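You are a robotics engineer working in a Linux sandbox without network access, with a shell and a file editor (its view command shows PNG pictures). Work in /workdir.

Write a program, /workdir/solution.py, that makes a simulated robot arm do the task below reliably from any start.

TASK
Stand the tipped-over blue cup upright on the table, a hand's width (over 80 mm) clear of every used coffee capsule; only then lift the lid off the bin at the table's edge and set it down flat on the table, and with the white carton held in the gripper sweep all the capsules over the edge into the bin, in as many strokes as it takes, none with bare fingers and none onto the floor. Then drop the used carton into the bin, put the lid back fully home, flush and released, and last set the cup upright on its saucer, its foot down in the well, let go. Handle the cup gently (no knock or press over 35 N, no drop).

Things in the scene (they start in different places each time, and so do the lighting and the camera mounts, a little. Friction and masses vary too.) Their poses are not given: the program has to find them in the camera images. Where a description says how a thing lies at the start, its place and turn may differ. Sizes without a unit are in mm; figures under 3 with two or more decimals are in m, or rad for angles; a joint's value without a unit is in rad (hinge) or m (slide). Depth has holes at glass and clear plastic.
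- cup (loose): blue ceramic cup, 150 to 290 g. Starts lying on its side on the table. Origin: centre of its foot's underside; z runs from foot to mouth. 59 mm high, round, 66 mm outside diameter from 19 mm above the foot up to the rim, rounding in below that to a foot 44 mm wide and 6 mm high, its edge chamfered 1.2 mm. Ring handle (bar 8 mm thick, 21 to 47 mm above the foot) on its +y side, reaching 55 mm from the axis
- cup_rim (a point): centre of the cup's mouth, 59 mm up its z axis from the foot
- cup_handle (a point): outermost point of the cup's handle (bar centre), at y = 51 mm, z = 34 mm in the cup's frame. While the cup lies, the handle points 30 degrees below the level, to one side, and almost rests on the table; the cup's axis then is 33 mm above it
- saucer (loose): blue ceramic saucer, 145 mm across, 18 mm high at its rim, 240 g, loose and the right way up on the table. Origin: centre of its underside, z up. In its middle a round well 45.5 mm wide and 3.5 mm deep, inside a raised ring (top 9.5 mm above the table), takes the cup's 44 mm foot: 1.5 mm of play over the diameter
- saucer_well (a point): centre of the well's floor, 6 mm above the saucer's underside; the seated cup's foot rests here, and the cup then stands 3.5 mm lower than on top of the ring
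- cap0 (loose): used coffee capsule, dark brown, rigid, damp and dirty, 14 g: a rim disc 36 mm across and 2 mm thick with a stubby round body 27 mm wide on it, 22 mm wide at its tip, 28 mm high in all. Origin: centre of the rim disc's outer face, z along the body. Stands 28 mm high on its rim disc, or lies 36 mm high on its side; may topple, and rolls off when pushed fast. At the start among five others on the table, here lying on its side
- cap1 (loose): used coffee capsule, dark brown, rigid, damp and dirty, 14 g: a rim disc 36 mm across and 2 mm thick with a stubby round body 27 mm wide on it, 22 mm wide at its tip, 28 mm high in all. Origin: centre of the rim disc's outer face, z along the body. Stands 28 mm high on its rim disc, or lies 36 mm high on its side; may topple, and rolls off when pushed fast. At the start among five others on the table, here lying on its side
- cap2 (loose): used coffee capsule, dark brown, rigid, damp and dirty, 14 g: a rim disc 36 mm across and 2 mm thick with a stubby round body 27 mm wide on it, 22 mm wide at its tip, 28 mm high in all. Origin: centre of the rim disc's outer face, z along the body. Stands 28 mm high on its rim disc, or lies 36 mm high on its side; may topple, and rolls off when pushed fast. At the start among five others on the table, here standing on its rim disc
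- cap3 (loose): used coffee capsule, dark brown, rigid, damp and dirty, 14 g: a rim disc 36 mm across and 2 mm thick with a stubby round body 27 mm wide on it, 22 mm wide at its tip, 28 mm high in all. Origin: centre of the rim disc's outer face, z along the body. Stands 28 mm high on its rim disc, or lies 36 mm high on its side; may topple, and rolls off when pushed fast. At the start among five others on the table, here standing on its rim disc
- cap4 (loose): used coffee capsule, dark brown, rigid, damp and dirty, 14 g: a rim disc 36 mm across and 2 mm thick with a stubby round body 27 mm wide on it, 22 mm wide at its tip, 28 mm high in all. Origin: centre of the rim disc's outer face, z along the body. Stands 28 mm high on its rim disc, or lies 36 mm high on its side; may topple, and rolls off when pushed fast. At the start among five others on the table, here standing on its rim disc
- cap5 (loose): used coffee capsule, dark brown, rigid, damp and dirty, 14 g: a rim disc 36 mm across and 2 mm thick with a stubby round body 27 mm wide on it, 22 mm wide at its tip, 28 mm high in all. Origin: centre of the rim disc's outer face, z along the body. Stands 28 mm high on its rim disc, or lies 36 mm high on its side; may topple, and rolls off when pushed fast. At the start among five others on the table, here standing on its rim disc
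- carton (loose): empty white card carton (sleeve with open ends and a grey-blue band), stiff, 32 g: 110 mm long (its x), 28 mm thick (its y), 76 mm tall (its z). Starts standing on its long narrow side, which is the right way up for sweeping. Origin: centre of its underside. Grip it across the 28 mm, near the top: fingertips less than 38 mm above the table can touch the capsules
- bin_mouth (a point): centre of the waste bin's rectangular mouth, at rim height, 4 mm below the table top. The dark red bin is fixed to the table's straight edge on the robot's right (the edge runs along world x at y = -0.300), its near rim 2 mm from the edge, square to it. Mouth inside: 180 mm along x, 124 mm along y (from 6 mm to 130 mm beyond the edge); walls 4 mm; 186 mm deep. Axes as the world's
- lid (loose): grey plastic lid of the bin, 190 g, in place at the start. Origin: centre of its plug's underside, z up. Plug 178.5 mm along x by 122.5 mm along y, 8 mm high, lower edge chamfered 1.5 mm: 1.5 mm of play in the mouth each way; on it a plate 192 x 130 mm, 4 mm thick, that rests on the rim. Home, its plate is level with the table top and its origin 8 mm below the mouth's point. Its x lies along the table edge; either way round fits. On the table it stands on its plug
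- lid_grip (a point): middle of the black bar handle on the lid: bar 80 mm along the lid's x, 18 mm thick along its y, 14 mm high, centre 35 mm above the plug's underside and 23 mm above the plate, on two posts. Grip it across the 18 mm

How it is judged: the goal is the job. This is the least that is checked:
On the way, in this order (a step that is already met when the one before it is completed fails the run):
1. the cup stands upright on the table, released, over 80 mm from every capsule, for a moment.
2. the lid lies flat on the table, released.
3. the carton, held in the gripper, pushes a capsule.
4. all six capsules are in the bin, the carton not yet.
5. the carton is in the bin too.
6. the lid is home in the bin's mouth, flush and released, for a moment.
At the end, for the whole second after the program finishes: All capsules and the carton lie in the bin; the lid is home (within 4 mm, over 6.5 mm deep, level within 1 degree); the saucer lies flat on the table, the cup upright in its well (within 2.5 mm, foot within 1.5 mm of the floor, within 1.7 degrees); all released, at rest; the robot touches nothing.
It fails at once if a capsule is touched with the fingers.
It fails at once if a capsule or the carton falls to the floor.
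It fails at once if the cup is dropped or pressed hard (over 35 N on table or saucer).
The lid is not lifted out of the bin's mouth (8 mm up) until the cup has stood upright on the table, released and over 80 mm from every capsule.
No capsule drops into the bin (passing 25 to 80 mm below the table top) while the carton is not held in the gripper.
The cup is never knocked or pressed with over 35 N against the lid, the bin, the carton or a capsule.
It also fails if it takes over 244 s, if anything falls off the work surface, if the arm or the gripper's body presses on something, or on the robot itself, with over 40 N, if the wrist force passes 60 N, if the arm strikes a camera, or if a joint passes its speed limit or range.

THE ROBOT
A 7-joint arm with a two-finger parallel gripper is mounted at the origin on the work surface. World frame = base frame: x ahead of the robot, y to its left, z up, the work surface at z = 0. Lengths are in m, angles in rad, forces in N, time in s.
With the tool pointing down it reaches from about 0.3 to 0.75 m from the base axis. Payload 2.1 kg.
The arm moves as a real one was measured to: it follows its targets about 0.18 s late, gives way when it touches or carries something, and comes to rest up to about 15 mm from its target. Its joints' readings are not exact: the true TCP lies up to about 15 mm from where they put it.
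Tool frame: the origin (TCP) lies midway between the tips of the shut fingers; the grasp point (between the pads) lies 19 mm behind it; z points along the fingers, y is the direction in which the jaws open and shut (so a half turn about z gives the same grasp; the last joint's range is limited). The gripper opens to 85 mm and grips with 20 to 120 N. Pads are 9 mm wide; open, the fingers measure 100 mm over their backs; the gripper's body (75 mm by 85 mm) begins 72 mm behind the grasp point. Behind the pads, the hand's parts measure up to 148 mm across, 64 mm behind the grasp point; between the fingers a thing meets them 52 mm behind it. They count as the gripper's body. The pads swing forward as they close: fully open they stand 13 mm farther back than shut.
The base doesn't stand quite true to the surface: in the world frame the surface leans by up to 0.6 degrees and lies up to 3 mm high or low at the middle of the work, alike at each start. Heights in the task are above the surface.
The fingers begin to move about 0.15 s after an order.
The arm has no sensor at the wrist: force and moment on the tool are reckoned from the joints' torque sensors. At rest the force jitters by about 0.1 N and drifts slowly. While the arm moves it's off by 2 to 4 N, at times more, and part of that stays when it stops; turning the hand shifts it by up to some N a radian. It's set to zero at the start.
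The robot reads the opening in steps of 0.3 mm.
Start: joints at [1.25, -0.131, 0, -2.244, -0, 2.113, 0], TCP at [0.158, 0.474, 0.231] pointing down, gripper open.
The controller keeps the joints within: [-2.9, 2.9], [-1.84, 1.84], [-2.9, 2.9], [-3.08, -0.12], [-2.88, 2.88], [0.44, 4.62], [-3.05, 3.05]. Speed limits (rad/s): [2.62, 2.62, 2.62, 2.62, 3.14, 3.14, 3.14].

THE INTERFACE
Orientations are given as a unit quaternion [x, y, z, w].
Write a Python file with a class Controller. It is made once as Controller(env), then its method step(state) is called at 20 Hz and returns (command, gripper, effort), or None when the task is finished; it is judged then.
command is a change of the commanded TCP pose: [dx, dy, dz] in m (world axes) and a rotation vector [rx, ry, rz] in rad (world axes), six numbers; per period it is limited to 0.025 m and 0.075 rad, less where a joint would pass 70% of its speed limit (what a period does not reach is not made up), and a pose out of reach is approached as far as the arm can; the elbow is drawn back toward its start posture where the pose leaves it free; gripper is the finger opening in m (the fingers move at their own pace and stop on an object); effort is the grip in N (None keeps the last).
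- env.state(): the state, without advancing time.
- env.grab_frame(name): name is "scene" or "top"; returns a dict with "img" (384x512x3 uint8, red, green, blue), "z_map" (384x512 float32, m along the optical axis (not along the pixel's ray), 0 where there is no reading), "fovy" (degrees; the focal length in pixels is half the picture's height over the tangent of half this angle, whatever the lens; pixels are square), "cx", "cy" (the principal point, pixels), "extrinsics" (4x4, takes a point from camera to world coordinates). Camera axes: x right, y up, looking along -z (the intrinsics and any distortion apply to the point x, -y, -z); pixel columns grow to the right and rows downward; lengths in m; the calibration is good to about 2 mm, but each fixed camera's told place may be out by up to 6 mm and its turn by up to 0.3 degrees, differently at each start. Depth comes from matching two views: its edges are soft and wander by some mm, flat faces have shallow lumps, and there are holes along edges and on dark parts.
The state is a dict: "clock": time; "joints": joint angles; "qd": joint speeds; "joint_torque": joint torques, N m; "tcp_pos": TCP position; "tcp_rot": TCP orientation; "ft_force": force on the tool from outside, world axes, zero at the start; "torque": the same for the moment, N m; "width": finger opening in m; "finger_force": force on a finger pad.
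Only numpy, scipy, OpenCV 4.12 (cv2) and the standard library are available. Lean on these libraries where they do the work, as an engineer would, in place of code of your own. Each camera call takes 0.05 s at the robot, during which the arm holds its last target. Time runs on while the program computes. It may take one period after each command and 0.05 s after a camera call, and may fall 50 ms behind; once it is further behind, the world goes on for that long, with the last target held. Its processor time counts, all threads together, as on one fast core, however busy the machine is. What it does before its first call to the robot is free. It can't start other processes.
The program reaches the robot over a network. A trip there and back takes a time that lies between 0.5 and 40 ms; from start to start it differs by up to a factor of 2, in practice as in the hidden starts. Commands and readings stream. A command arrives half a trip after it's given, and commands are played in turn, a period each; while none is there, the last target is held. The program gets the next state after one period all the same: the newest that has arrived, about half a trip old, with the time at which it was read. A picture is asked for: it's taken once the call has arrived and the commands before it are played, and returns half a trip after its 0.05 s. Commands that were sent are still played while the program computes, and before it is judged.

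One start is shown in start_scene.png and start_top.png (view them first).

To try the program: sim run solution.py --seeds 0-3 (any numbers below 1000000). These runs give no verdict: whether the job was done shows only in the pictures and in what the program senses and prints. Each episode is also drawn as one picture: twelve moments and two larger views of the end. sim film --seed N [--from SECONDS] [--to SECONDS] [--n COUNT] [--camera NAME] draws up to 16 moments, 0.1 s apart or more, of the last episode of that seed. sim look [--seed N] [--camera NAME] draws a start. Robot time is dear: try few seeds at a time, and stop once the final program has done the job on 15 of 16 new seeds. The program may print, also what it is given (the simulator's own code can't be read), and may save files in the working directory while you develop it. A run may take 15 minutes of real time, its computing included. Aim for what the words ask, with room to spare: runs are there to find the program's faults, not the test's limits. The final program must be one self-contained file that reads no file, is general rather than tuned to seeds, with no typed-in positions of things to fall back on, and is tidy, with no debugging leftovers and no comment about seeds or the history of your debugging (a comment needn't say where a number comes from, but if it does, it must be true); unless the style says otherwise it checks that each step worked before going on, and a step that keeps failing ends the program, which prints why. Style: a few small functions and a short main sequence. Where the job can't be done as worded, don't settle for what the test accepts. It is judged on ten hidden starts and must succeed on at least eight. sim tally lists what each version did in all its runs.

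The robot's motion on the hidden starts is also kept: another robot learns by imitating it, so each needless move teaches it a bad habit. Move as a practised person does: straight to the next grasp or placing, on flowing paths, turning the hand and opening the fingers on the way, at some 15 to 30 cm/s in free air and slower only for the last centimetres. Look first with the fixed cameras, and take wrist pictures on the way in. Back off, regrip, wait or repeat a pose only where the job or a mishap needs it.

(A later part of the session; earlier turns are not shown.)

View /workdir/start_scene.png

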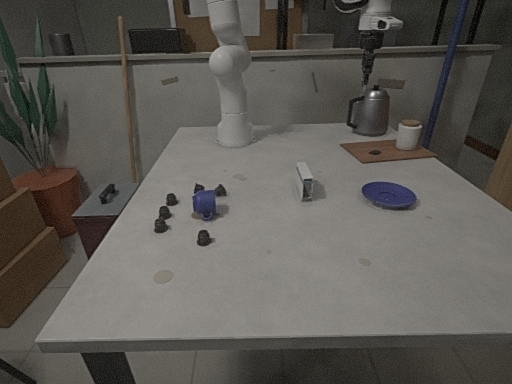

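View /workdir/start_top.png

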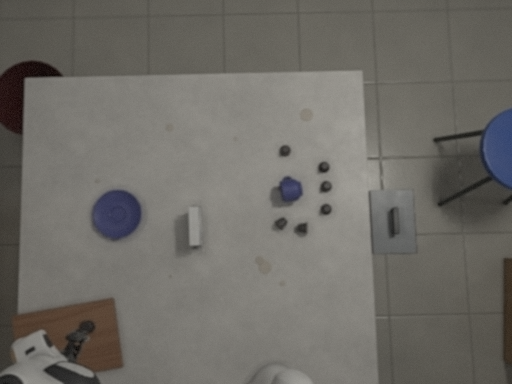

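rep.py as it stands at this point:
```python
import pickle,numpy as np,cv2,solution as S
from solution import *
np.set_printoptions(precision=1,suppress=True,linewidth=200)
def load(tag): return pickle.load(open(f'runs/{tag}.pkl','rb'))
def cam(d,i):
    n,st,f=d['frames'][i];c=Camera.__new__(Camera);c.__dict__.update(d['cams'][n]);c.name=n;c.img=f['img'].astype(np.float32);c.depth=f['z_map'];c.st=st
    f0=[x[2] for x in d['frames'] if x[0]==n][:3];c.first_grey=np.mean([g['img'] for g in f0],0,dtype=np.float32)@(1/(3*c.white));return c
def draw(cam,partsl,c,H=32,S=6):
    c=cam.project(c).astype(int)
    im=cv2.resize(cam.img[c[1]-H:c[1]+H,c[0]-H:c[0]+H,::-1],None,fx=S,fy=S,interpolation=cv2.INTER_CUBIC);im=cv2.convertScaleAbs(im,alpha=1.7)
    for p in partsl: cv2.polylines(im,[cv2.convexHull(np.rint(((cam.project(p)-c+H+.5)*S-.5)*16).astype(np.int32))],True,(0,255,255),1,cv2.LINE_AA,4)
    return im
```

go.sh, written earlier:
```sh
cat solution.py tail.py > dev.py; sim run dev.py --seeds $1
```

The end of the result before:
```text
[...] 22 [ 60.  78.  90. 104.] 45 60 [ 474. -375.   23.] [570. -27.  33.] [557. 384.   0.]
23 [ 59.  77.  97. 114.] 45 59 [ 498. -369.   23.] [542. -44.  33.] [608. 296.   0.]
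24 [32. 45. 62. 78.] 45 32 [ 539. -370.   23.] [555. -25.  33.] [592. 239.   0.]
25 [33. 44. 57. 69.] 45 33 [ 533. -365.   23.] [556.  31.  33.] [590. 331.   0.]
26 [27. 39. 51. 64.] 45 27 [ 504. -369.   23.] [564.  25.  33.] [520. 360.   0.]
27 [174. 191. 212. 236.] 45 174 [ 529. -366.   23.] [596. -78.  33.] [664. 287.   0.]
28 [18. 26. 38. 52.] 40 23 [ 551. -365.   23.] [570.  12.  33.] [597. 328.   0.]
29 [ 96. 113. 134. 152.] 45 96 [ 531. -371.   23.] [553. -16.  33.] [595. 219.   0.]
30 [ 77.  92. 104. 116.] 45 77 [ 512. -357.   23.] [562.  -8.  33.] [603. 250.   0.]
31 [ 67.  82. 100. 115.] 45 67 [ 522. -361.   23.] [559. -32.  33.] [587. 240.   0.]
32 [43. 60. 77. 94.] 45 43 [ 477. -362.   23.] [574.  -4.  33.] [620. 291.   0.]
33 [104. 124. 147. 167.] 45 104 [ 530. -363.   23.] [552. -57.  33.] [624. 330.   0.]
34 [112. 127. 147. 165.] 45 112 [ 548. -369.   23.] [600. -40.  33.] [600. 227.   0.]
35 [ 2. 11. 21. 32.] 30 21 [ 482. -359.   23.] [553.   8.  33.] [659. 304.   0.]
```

```bash
cd /workdir; sh go.sh 200,207,223 2>&1 | tail -40
```

```text
seed 200: ran (90.43 s, 0.25 s of it while the program computed)
  peaks (forces smoothed over 0.04 s; joint_speed as a share of its limit): {'wrist_N': 5.91, 'joint_speed': 0.41}
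  printed:
    Stopped: the hand ran into something
    tag 221229503 strokes [6, 5, 3, 2, 4, 3, 3, 4, 3, 4] off [-12.3  -2.    1.5]
seed 207: ran (67.78 s, 0.12 s of it while the program computed)
  peaks (forces smoothed over 0.04 s; joint_speed as a share of its limit): {'wrist_N': 6.85, 'joint_speed': 0.53}
  printed:
    Done
    tag 221180776 strokes [6, 3] off [-13.    2.6   1. ]
    put_lid_home touch 0.8 end 0.8 search 0.00s xyerr [ 0.6 -0.7] moved [0. 0.]
    put_cup_on_saucer touch 4.2 end 2.1 search 4.55s xyerr [-0.2  0.7] moved [ 3.  -5.2]
seed 223: ran (69.9 s, 0.24 s of it while the program computed)
  peaks (forces smoothed over 0.04 s; joint_speed as a share of its limit): {'wrist_N': 5.77, 'joint_speed': 0.45}
  printed:
    Done
    tag 221179129 strokes [6, 3, 1] off [-5.  13.2  4.5]
    put_lid_home touch 0.9 end 0.9 search 0.00s xyerr [ 0.7 -0.4] moved [0. 0.]
    put_cup_on_saucer touch 0.4 end 0.4 search 0.00s xyerr [1.9 0. ] moved [0. 0.]
seed 200 drawn, picture: /workdir/pics/film_57_200.png
seed 207 drawn, picture: /workdir/pics/film_57_207.png
seed 223 drawn, picture: /workdir/pics/film_57_223.png
3 run
```

View /workdir/pics/film_57_200.png

```bash
cd /workdir; cat strokes.py; cat lidp.py; cat an.py; cat fin.py; cat mid.py
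```

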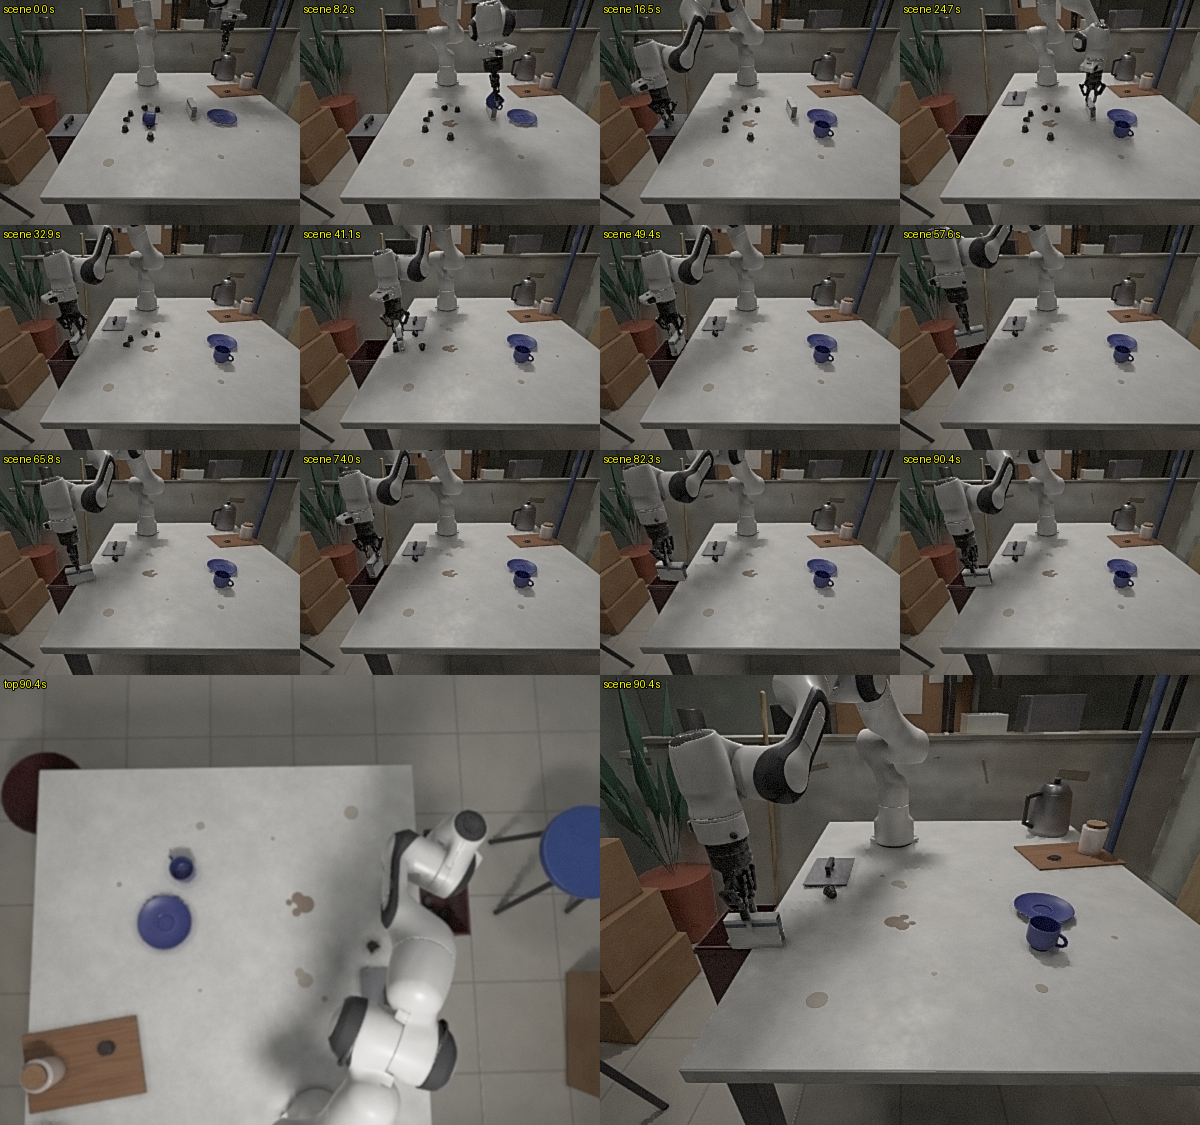

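```text
import pickle,sys,cv2,numpy as np
rows=[]
for tag in sys.argv[1:]:
    d=pickle.load(open(f'runs/{tag}.pkl','rb'));g=d['w']['gate'];row=[]
    for c,(m,h) in d['plans'][:7]:
        im=np.full((300,270,3),255,np.uint8);px=lambda z:np.rint(np.c_[(z.real-.33)*620,280-(z.imag+.36)*560*620/560*.9]).astype(np.int32)
        cv2.polylines(im,[px(np.array([.3,.8])+1j*g.imag)],0,(0,0,0));cv2.polylines(im,[px(g+np.array([-.09,.09]))],0,(0,0,255),3)
        for k in range(0,60,6): cv2.polylines(im,[px(m[k]+h[k]*np.array([.014+.055j,.014-.055j]))],0,(0,170,0))
        for p in px(c): cv2.circle(im,tuple(p),10,(90,40,0),2)
        cv2.putText(im,tag,(2,12),0,.4,(0,0,0));im[:,-1]=0;im[-1]=0;row.append(im)
    rows.append(np.hstack(row+[row[0]*0+255]*(7-len(row))))
cv2.imwrite('v.png',np.vstack(rows))
from rep import *
import sys
from an1 import plot
pl=[]
for tag in sys.argv[2:]:
    d=load(tag);w=d['w'];L=[l for l in d['log'] if l['name'].startswith(sys.argv[1])];h=d['keep'][sys.argv[1]]
    L=[l for l in L[40:] if l['pos'][2]<h+.02];t=np.array([l['st']['clock'] for l in L]);P=np.array([l['pos'] for l in L])*1e3;G=np.array([l['goal'] for l in L])*1e3
    r=(Rot.from_quat([l['st']['tcp_rot'] for l in L])*w['lid_home' if 'lid' in sys.argv[1] else 'cup_grasp'][1].inv()).as_rotvec()
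    F=np.array([l['st']['ft_force'] for l in L])
    pl+=[(tag+' xyz',t,np.clip(P-np.r_[G[0,:2],h*1e3],-12,12)),('F',t,F-F[:5].mean(0)),('rot',t,np.degrees(r))]
    print(tag,'home',w['lid_home'][0]*1e3,np.degrees((w['lid_home'][1]*hand(0).inv()).as_rotvec()),'goal',G[0],'left',w['lid_grasp'][0]*1e3,np.degrees((w['lid_grasp'][1]*hand(0).inv()).as_rotvec()))
    last=None
    for l in d['log']:
        if l['name']!=last and ('lid' in l['name'] or 'grip' in l['name']):print('  %.2f %-30s'%(l['st']['clock'],l['name']),l['pos']*1e3,np.degrees((Rot.from_quat(l['st']['tcp_rot'])*hand(0).inv()).as_rotvec()),l['st']['ft_force'],l['st']['torque']*10)
        last=l['name']
plot(pl,'v.png')
import pickle,sys,glob,os,numpy as np
from an1 import plot
fn=f'runs/{sys.argv[1]}.pkl' if len(sys.argv)>1 else max(glob.glob('runs/*'),key=os.path.getmtime)
d=pickle.load(open(fn,'rb'));L=d['log'];last=None
np.set_printoptions(precision=1,suppress=True,linewidth=200)
for l in L:
    if l['name']!=last: last=l['name'];print('%.2f %-40s'%(l['st']['clock'],last),l['pos']*1e3,'err',l['err'][:3]*1e3,np.degrees(l['err'][3:]),'F',l['st']['ft_force'],'w %.1f'%(l['st']['width']*1e3))
t=np.array([l['st']['clock'] for l in L]);A=lambda k:np.array([l[k] for l in L]);S=lambda k:np.array([l['st'][k] for l in L])
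plot([('z',t,A('pos')[:,2]),('speed',t[1:],np.linalg.norm(np.diff(A('pos'),axis=0),axis=1)/np.maximum(np.diff(t),.02)),('err',t,A('err')[:,:3]*1e3),('rerr',t,np.degrees(A('err')[:,3:])),('trim',t,A('trim')[:,:3]*1e3),('F',t,S('ft_force')),('qd',t,abs(S('qd')).max(1))],'v.png')
print('q range',S('joints').min(0),S('joints').max(0))
from rep import *
import sys
rows=[]
for tag in sys.argv[1:]:
    d=load(tag);w=d['w'];k=[i for i,f in enumerate(d['frames']) if f[0]=='top'];c=cam(d,k[-2]);c.img=(c.img+cam(d,k[-3]).img)/2
    s=centre_of_rim(c,w['saucer'],.0718,.017);t,sc=cam(d,-2),cam(d,-1)
    L=[l for l in d['log'] if l['name'].startswith('put_cup') and l['name'].endswith('release')][0];g=w['cup_grasp'][0]
    print(tag,'hand moved - (saucer-cup)',(L['pos']-g-(s-w['cup']))*1e3)
    rows.append(np.vstack([draw(c,[lathe((29.5,59))+w['cup']],w['cup']+.05*UP,16,10),draw(c,[lathe((71.8,17))+s,lathe((22.7,9.5))+s],s,32,5),draw(t,[lathe((71.8,17))+s,lathe((29.5,65))+s],s,32,5),draw(sc,[],s+.02*UP,32,5)]))
cv2.imwrite('v.png',np.hstack(rows))
from rep import *
import sys
rows=[]
for tag in sys.argv[1:]:
    d=load(tag);w=d['w'];n=len(d['frames']);d['frames']+=d['mid'];row=[];print(tag,end=' ')
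    for i in range(n,len(d['frames'])):
        c=cam(d,i);g=w['gate'];im=draw(c,[flat(g+np.array([-.09,.09,.09-.13j,-.09-.13j]))],flat(g+.03j)+.02*UP,40,4);row.append(im)
        cs=find_capsules(c,g.imag,(w['lid_spot'],(.105,.075)),(w['cup'],.09),(w['saucer'],.1))-g
    rows.append(np.hstack(row[:5]+[row[0]*0]*(5-len(row))))
cv2.imwrite('v.png',np.vstack(rows))
```

```bash
cd /workdir; cat > t17.py <<'E'
from rep import *
import sys
d=load(sys.argv[1]);w=d['w'];g=w['gate'];print(g,w['lid_spot'],w['skew'])
for c,(m,h) in d['plans']: print(np.round((c-g)*1e3),np.round((m[0]-g)*1e3),round(np.degrees(np.angle(1j*h[0]))))
k=[i for i,f in enumerate(d['frames']) if f[0]=='scene'][4:];ims=[]
for i in k[:10]:
    c=cam(d,i);cs=find_capsules(c,g.imag,(w['lid_spot'],(.105,.075)),(w['cup'],.09),(w['saucer'],.1))
    ims.append(draw(c,[lathe((16,28))+flat(x) for x in cs],flat(g+.07j)+.02*UP,60,3))
    print(c.st['clock'],(c.st['tcp_pos']+d['log'][-1]['off'])*1e3)
ims+=[ims[0]*0]*(10-len(ims))
cv2.imwrite('v1.png',np.vstack([np.hstack(ims[:5]),np.hstack(ims[5:])]))
E
python3 t17.py 221229503; python3 strokes.py 221229503 221180776 221179129
```

View /workdir/v1.png

View /workdir/v.png

```text
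(0.5535877067373006-0.3021560399900003j) [ 0.3 -0.2  0. ] [ 0. -0. -0.]
[-138.+293.j -123.+369.j  -16.+210.j  -81.+223.j   57.+213.j  118.+334.j] (140+380j) -27
[ -14.+212.j -134.+294.j -119.+365.j   40.  -7.j  -79.+230.j] (-168+401j) 26
[   8.+194.j -124.+132.j   44. -11.j] (-2+247j) 1
[-125.+135.j   38. -10.j] (102-7j) -105
[-124.+134.j   38.  -8.j   -0.  -5.j -154.+124.j] (102-4j) -104
[  41.  -8.j   -3.  -5.j -125.+138.j] (104-1j) -101
[-123.+135.j   17.  -5.j   50.  -8.j] (113+3j) -99
[-125.+133.j   40.  -7.j    5.  -3.j -157.+128.j] (103+1j) -100
[-124.+132.j   39.  -7.j   -1.  -3.j] (103+0j) -101
[-122.+136.j   39.  -6.j    2.  -3.j -154.+126.j] (102+2j) -100
33.2417 [ 553.2 -329.9   60.4]
42.8667 [ 552.5 -331.    60.5]
49.35 [ 552.8 -330.7   60.7]
55.425 [ 553.5 -329.6   60.7]
61.4417 [ 553.9 -328.1   60.7]
67.4167 [ 554.  -328.2   60.6]
73.35 [ 554.4 -328.4   60.4]
79.275 [ 554.1 -328.    60.6]
85.1917 [ 554.  -328.1   60.6]
89.0333 [ 646.3 -305.2   58.4]
```

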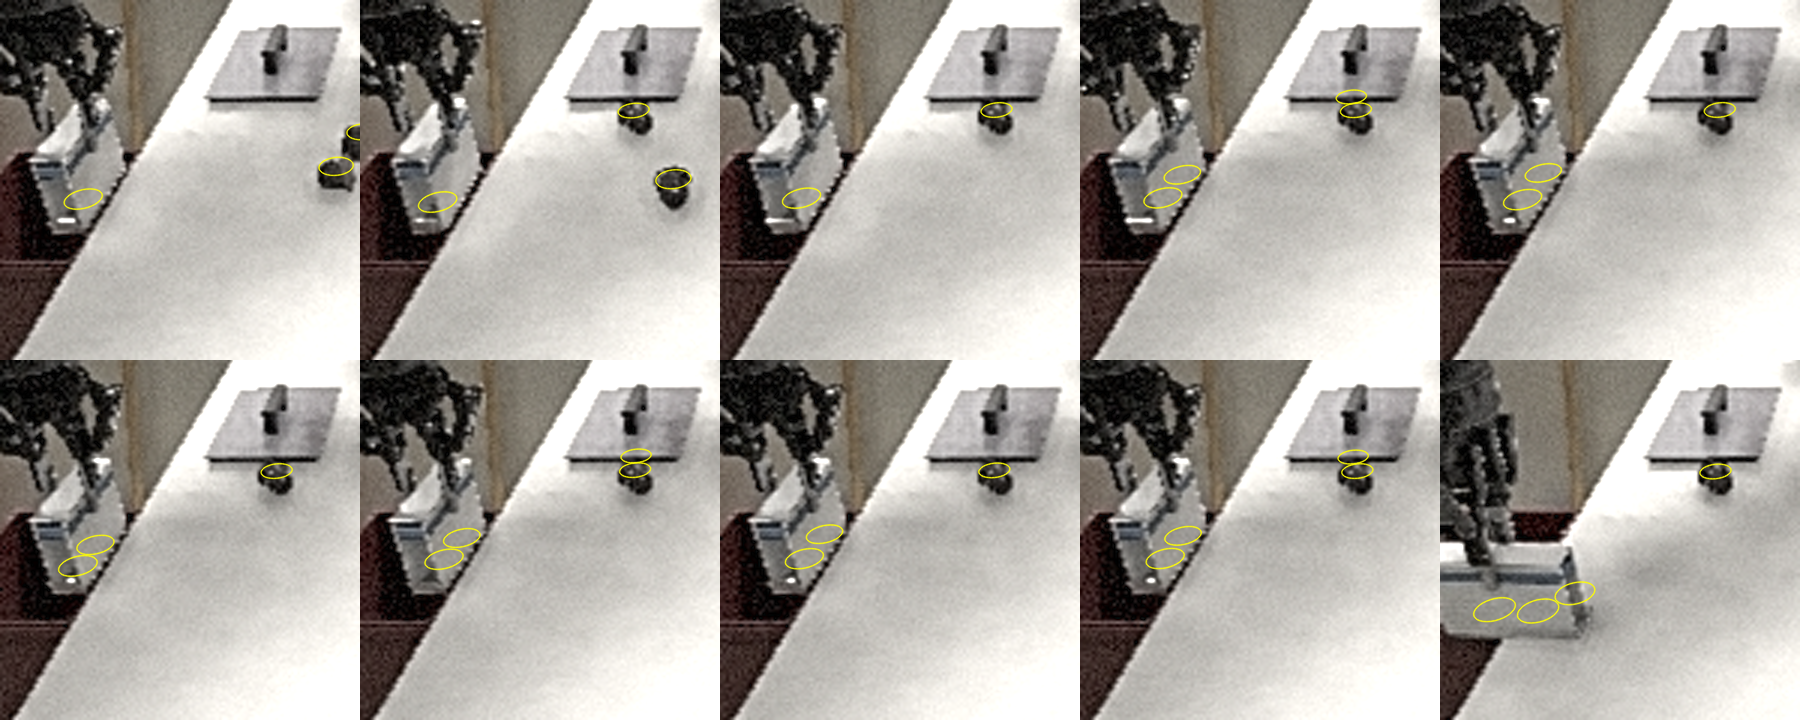

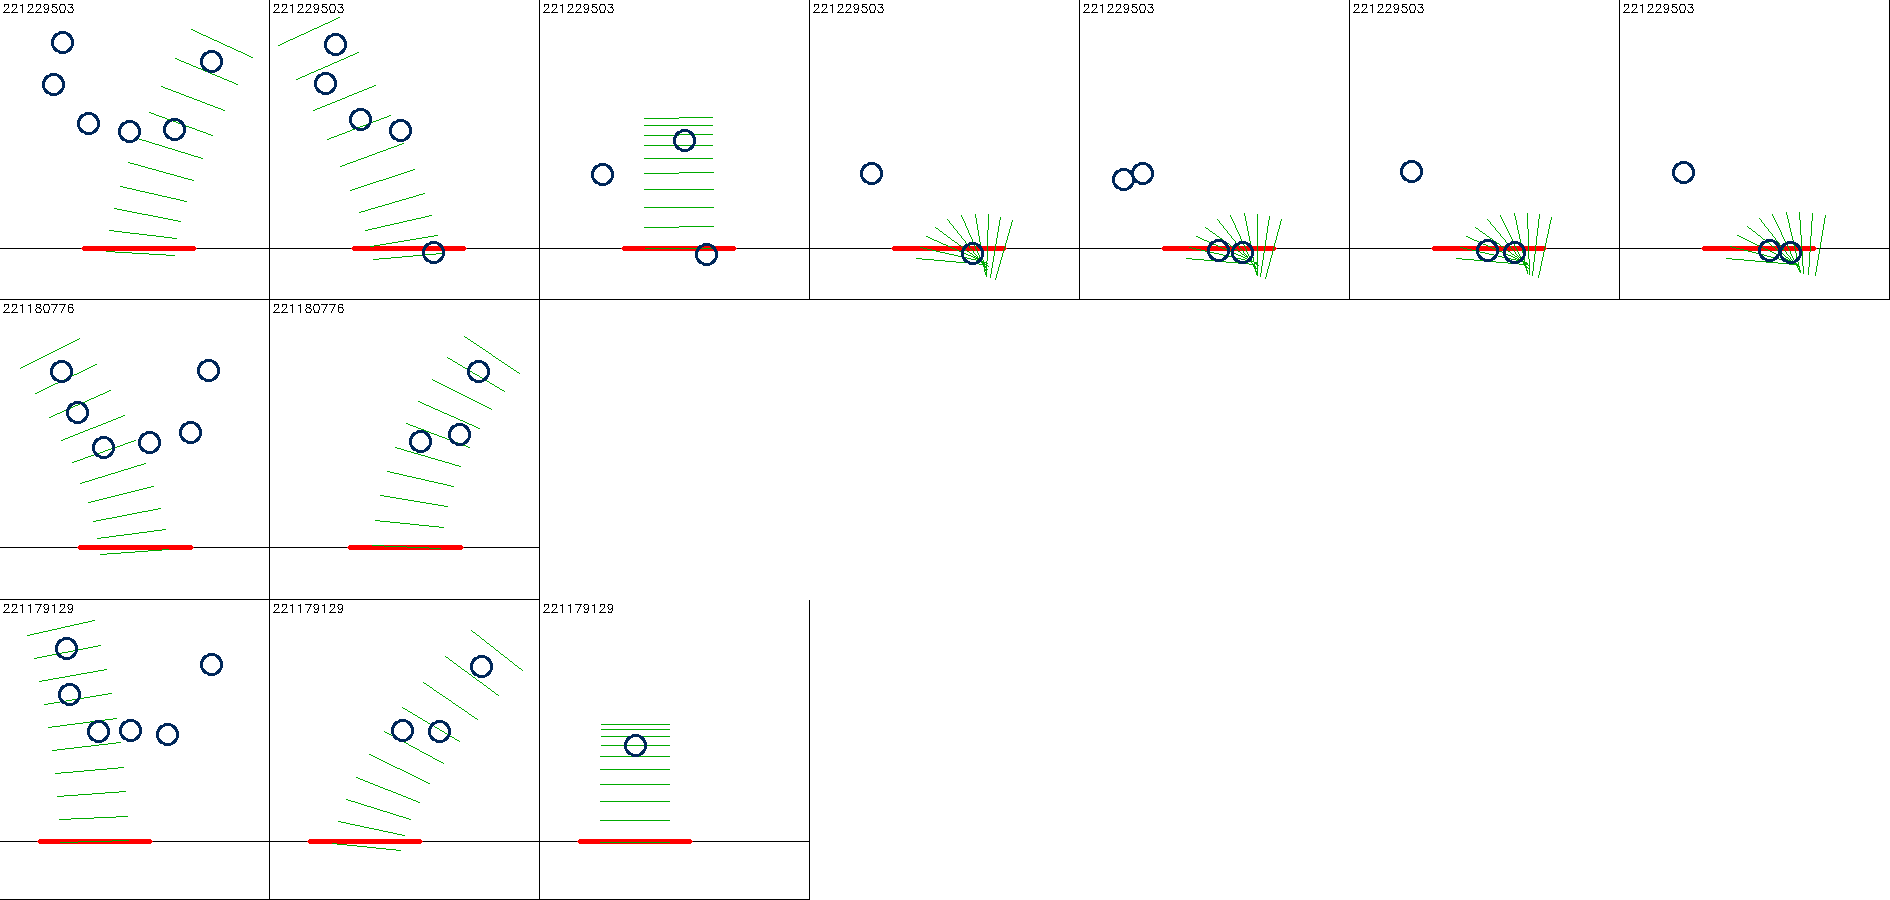

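```bash
cd /workdir; sim film --seed 200 --from 36.8 --to 42.8 --n 16 --camera scene; python3 an.py 221229503 | tail -12;python3 lidp.py put_cup_on_saucer 221180776 | tail -12; cp v.png v2.png; python3 an.py 221229503 >/dev/null
```

View /workdir/v.png

View /workdir/v2.png

```text
picture: /workdir/pics/part_3_200.png
61.33 sweep/settle                             [ 554.  -327.9   60.7] err [ 0.   1.7 -0.8] [ 0.3  0.1 -1.7] F [-0.5 -0.4 -1.4] w 25.9
61.38 sweep/move                               [ 554.  -328.1   60.7] err [ 0.3  2.7 -0.8] [ 0.3  0.1 -1.7] F [-0.2 -0.2 -1.4] w 25.9
67.31 sweep/settle                             [ 554.1 -328.1   60.6] err [ 0.2  2.  -0.9] [ 0.3  0.1 -1.7] F [1.1 0.2 0.1] w 25.9
67.36 sweep/move                               [ 554.  -328.2   60.6] err [ 0.4  2.9 -0.9] [ 0.3  0.1 -1.7] F [1.1 0.6 0. ] w 25.9
73.23 sweep/settle                             [ 554.4 -328.3   60.5] err [ 0.4  1.7 -1. ] [ 0.3  0.1 -1.7] F [-0.2 -0.2 -2.1] w 25.9
73.28 sweep/move                               [ 554.3 -328.5   60.4] err [ 0.7  2.6 -1. ] [ 0.3  0.1 -1.8] F [-0.1 -0.3 -1.6] w 25.9
79.16 sweep/settle                             [ 554.1 -328.    60.6] err [ 0.2  2.  -0.9] [ 0.3  0.1 -1.7] F [ 0.5 -0.3 -0.5] w 25.9
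79.21 sweep/move                               [ 554.  -328.    60.6] err [ 0.4  3.  -0.9] [ 0.3  0.1 -1.7] F [ 0.6 -0.5 -0.7] w 25.9
85.08 sweep/settle                             [ 554.1 -327.9   60.6] err [ 0.1  1.7 -0.9] [ 0.3  0.1 -1.7] F [-1.2  0.2 -1. ] w 25.9
85.13 sweep/move                               [ 553.9 -328.1   60.5] err [ 0.3  2.8 -0.9] [ 0.3  0.1 -1.7] F [-1.   0.3 -1.4] w 25.9
88.91                                          [ 652.5 -305.3   58.3] err [ 2.7  2.  -4.4] [-0.   0.1  1.4] F [-2.7  1.4 25.3] w 25.9
q range [-0.6 -0.4 -0.3 -2.9 -0.8  1.9 -2. ] [ 1.3  0.8  0.4 -1.3  1.   2.8  1.3]
221180776 home [ 548.5 -374.4    9.9] [-0.4 -0.2  0. ] goal [440.3 348.6  43.1] left [ 291.5 -197.5   18.5] [-0.6 -0.4  0.2]
  5.66 pick_lying_cup/pick/grip       [557.9 -12.8  19.2] [-42.9  26.6  84.9] [-0.9  0.9 -2. ] [12.5  1.7 -1.5]
  16.01 pick/grip                      [ 547.8 -367.7   11.3] [0.1 0.  0.1] [-1.9 -1.9 -1.5] [-2.7  1.1  2.1]
  16.61 lay_lid_down/touch             [ 548.9 -374.4   10.6] [-0.4 -0.2  0. ] [-2.3 -3.3 -0.3] [-6.8  3.   1.9]
  20.68 lay_lid_down/release           [ 290.7 -197.1   18.6] [-0.5 -0.2  0.2] [-2.6 -1.   0.2] [1.2 2.8 2.4]
  24.33 pick/grip                      [502.  207.1  54.8] [-0.   0.1 11.1] [-1.4 -1.2 -1.1] [-1.3  0.5  1.5]
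  46.34 pick/grip                      [ 291.5 -197.9   19.5] [-0.6 -0.5  0.6] [-1.8 -1.4 -1.6] [-2.2  0.8  2. ]
  46.94 put_lid_home/seat/touch        [ 292.4 -198.3   17.7] [-0.5 -0.4  0.5] [-1.7 -1.7 -0.9] [-2.2  1.3  2. ]
  51.36 put_lid_home/release           [ 549.3 -375.1    9.4] [-0.6 -0.3 -0.1] [-2.3 -1.2  1.9] [-3.6  3.5  1.7]
  56.73 pick/grip                      [305.8 372.5  26.4] [ 39.6 -33.2  93. ] [-0.3 -1.5 -2.2] [-12.6  -2.5   1. ]
```

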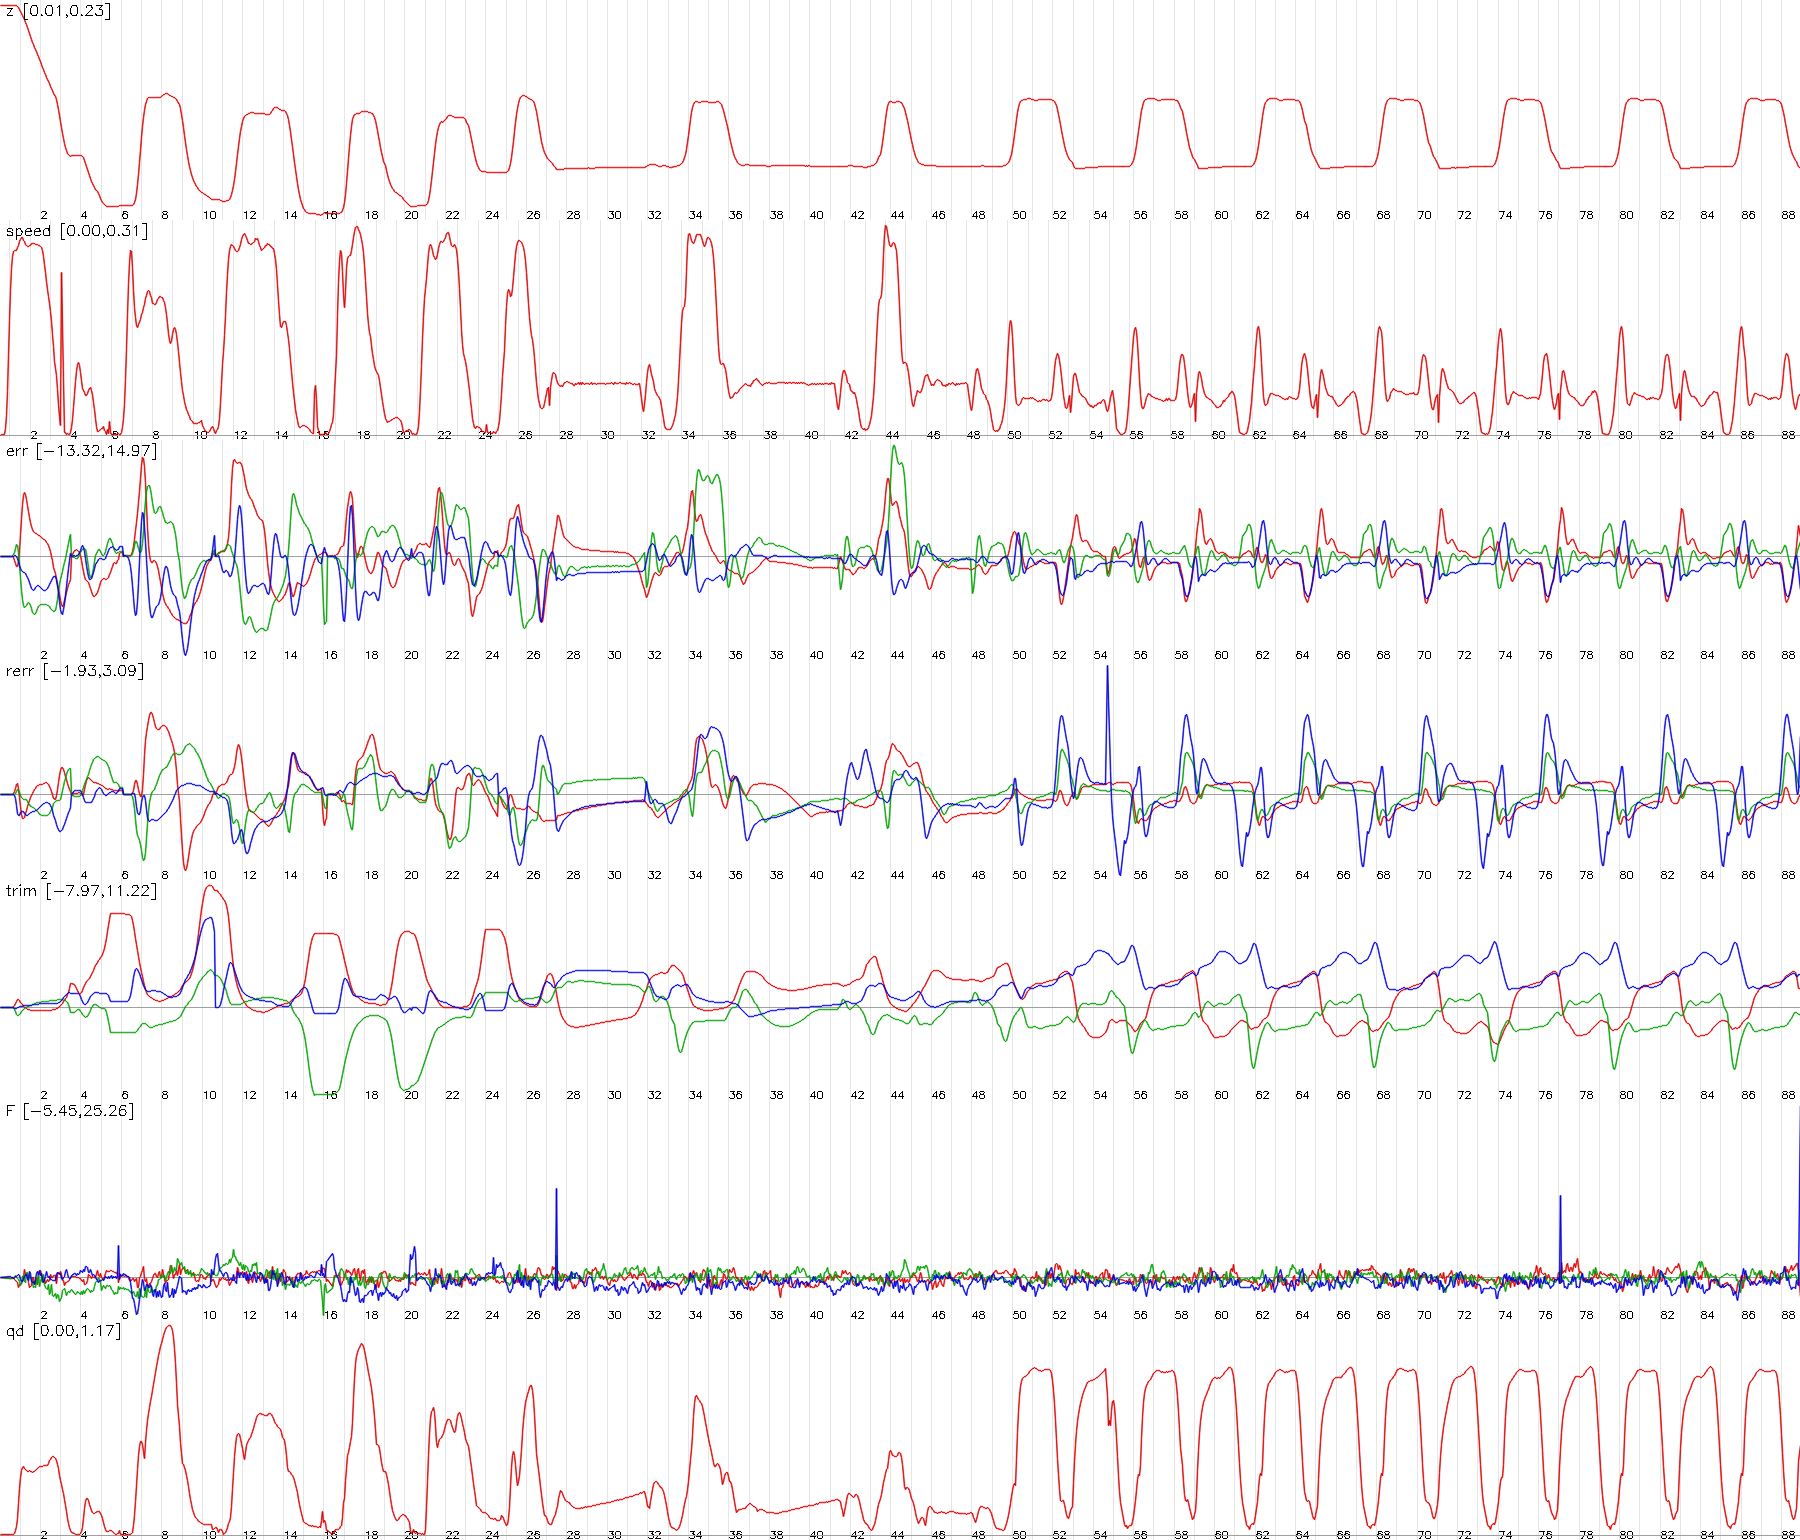

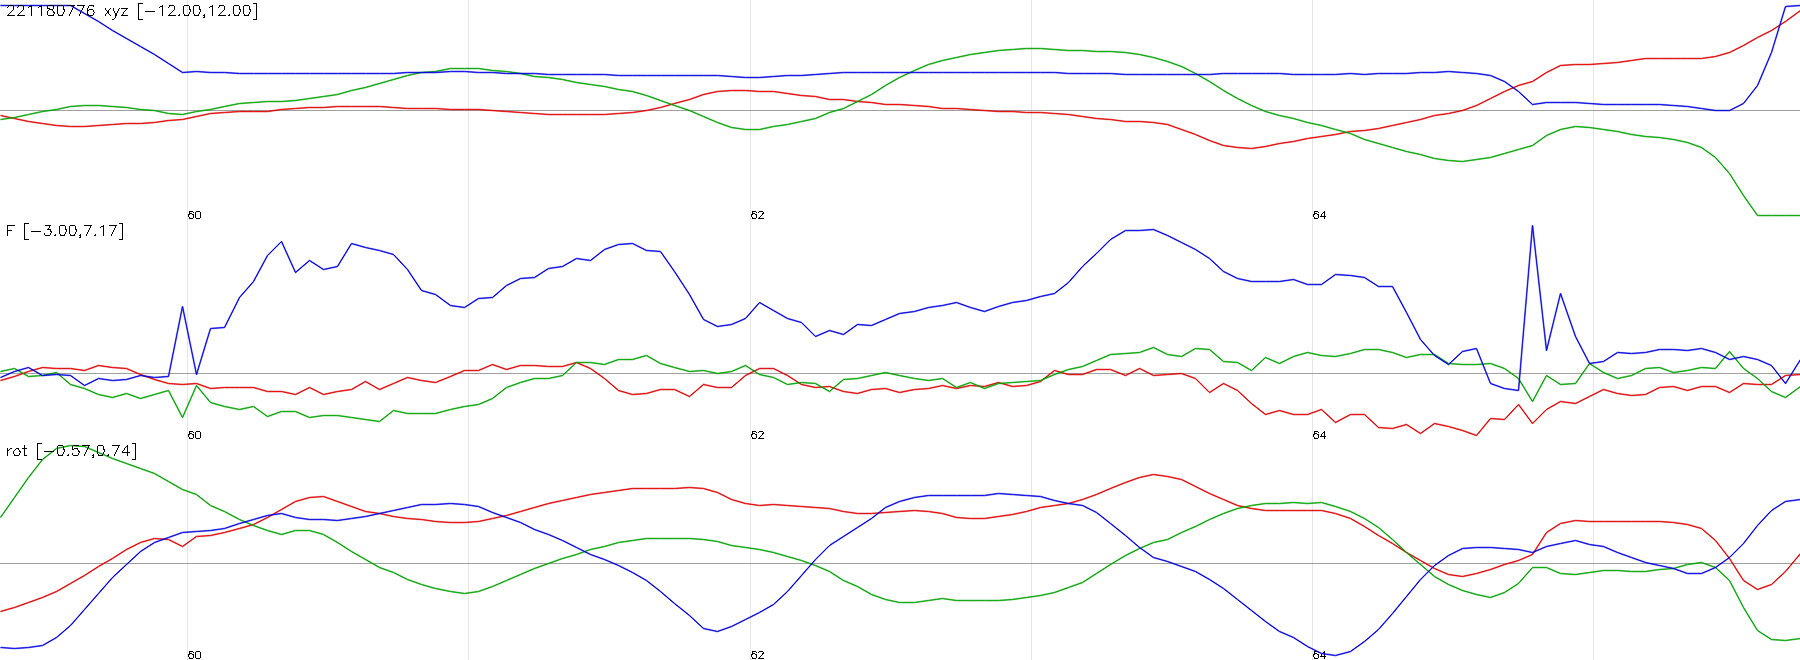

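View /workdir/pics/part_3_200.png

```bash
cd /workdir; python3 fin.py 221180776 221179129; python3 an.py 221180776 | sed -n '1,14p;30,60p'; python3 fin.py 221180776 221179129
```

View /workdir/v.png

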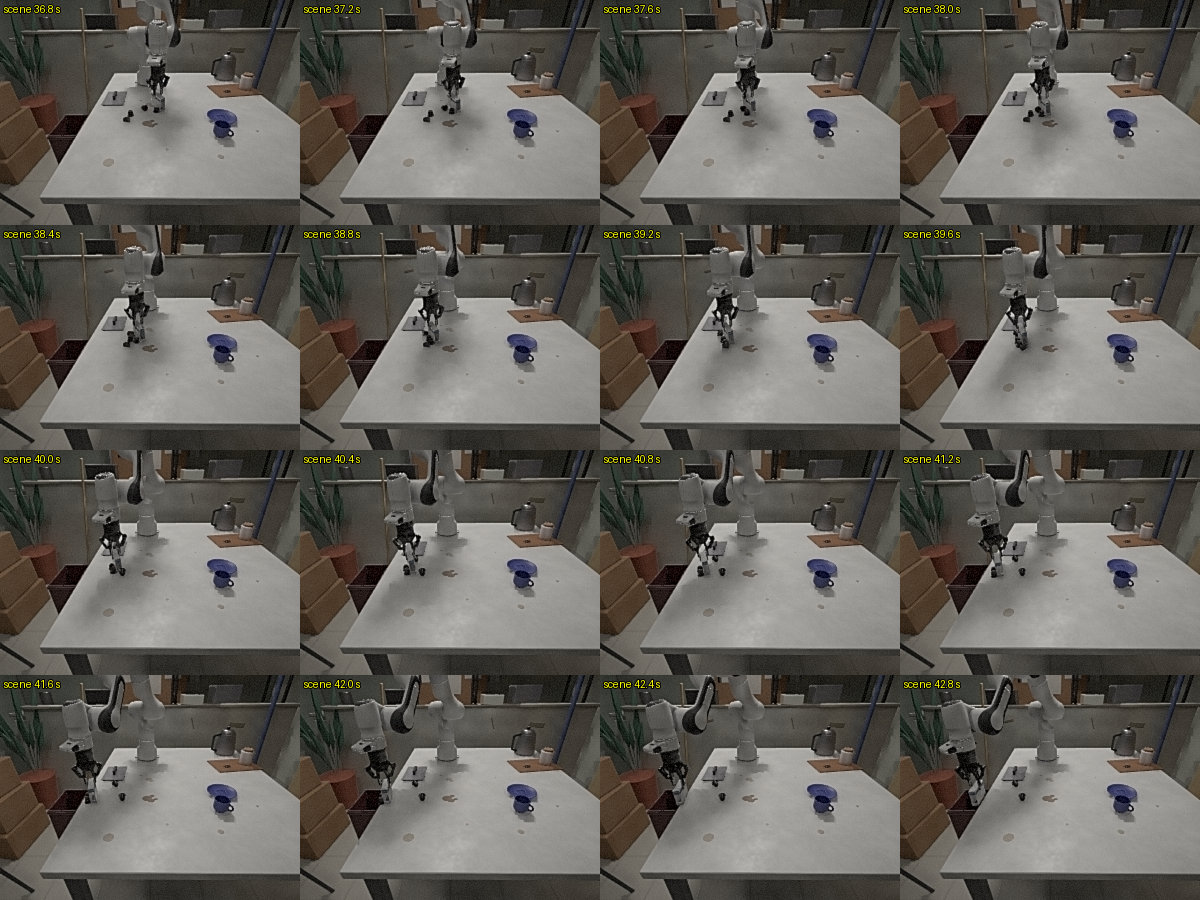

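```text
221180776 hand moved - (saucer-cup) [ 3.4 -4.6  7.1]
221179129 hand moved - (saucer-cup) [ 1.9 -0.1  6.8]
0.00 pick_lying_cup/move                      [157.6 474.3 230.1] err [0. 0. 0.] [0. 0. 0.] F [0. 0. 0.] w 85.3
3.43 pick_lying_cup/settle                    [539.7  39.9  72.9] err [-7.5  0.1 -2.6] [ 0.3  1.2 -0.1] F [ 0.2  1.5 -1.6] w 84.9
3.63 pick_lying_cup/pick                      [528.9  41.8  72. ] err [0. 0. 0.] [0. 0. 0.] F [ 0.1  1.9 -1.6] w 84.9
5.36 pick_lying_cup/pick/settle               [555.4 -12.2  20. ] err [-3.7  0.9  0.1] [ 0.1  0.8 -0.1] F [-0.   0.9 -2.2] w 84.9
5.66 pick_lying_cup/pick/grip                 [557.9 -12.8  19.2] err [-1.6  2.2  1.3] [0.  0.4 0. ] F [-0.9  0.9 -2. ] w 84.9
6.26 stand_cup/touch                          [560.1 -14.3  19.2] err [0. 0. 0.] [0. 0. 0.] F [-1.   1.4 -1.4] w 64.4
10.86 stand_cup/release                        [306.6 373.   25.3] err [0. 0. 0.] [0. 0. 0.] F [-0.9 -3.1  0.7] w 64.4
11.16 pick                                     [307.  374.5  25.8] err [0.4 1.4 0.6] [ 0.4  0.  -0.1] F [-0.3 -2.6 -2. ] w 83.9
15.56 pick/settle                              [ 544.8 -364.    12.3] err [-3.2  4.   0.3] [0.5 0.2 0.5] F [-1.6 -1.4 -1.4] w 55.9
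16.01 pick/grip                                [ 547.8 -367.7   11.3] err [-0.3  0.4  0.5] [0.1 0.  0.1] F [-1.9 -1.9 -1.5] w 55.9
16.61 lay_lid_down/touch                       [ 548.9 -374.4   10.6] err [0. 0. 0.] [0. 0. 0.] F [-2.3 -3.3 -0.3] w 15.8
20.68 lay_lid_down/release                     [ 290.7 -197.1   18.6] err [0. 0. 0.] [0. 0. 0.] F [-2.6 -1.   0.2] w 15.8
20.98 pick                                     [ 292.5 -198.    19. ] err [ 1.8 -0.9  0.4] [-0.1 -0.2  0.1] F [-1.5 -1.4 -1.8] w 35.7
24.03 pick/settle                              [499.6 208.9  55.9] err [-4.5 -0.   0.2] [0.3 0.5 0.5] F [-1.4 -1.4 -1.5] w 55.9
57.33 put_cup_on_saucer/seat/touch             [308.6 373.8  26.2] err [0. 0. 0.] [0. 0. 0.] F [-1.4 -2.7  2.5] w 64.7
60.23 put_cup_on_saucer/seat                   [440.1 349.4  36.1] err [-0.2  0.8  5.2] [0.2 0.2 0.3] F [-0.1 -2.9  1.4] w 64.7
64.78 put_cup_on_saucer/release                [443.6 344.5  32.6] err [0. 0. 0.] [0. 0. 0.] F [-1.8 -2.6  4.2] w 64.7
65.08 put_cup_on_saucer/move                   [445.7 346.1  32.6] err [ 2.2  1.6 -0. ] [ 0.2 -0.  -0. ] F [-0.3 -1.5 -2. ] w 83.9
66.18 put_cup_on_saucer/settle                 [456.4 285.2  91. ] err [ 3.2  2.1 -2.4] [ 0.2 -0.7 -0.1] F [ 0.2 -2.5 -1.2] w 84.9
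66.28                                          [455.7 284.5  91.5] err [ 2.2  3.  -3.5] [ 0.2 -0.6  0. ] F [ 0.2 -2.6 -1.7] w 84.9
q range [-0.6 -0.3 -0.4 -2.9 -0.9  2.  -2.6] [ 1.3  0.7  0.4 -1.5  1.7  2.8  0.7]
221180776 hand moved - (saucer-cup) [ 3.4 -4.6  7.1]
221179129 hand moved - (saucer-cup) [ 1.9 -0.1  6.8]
```

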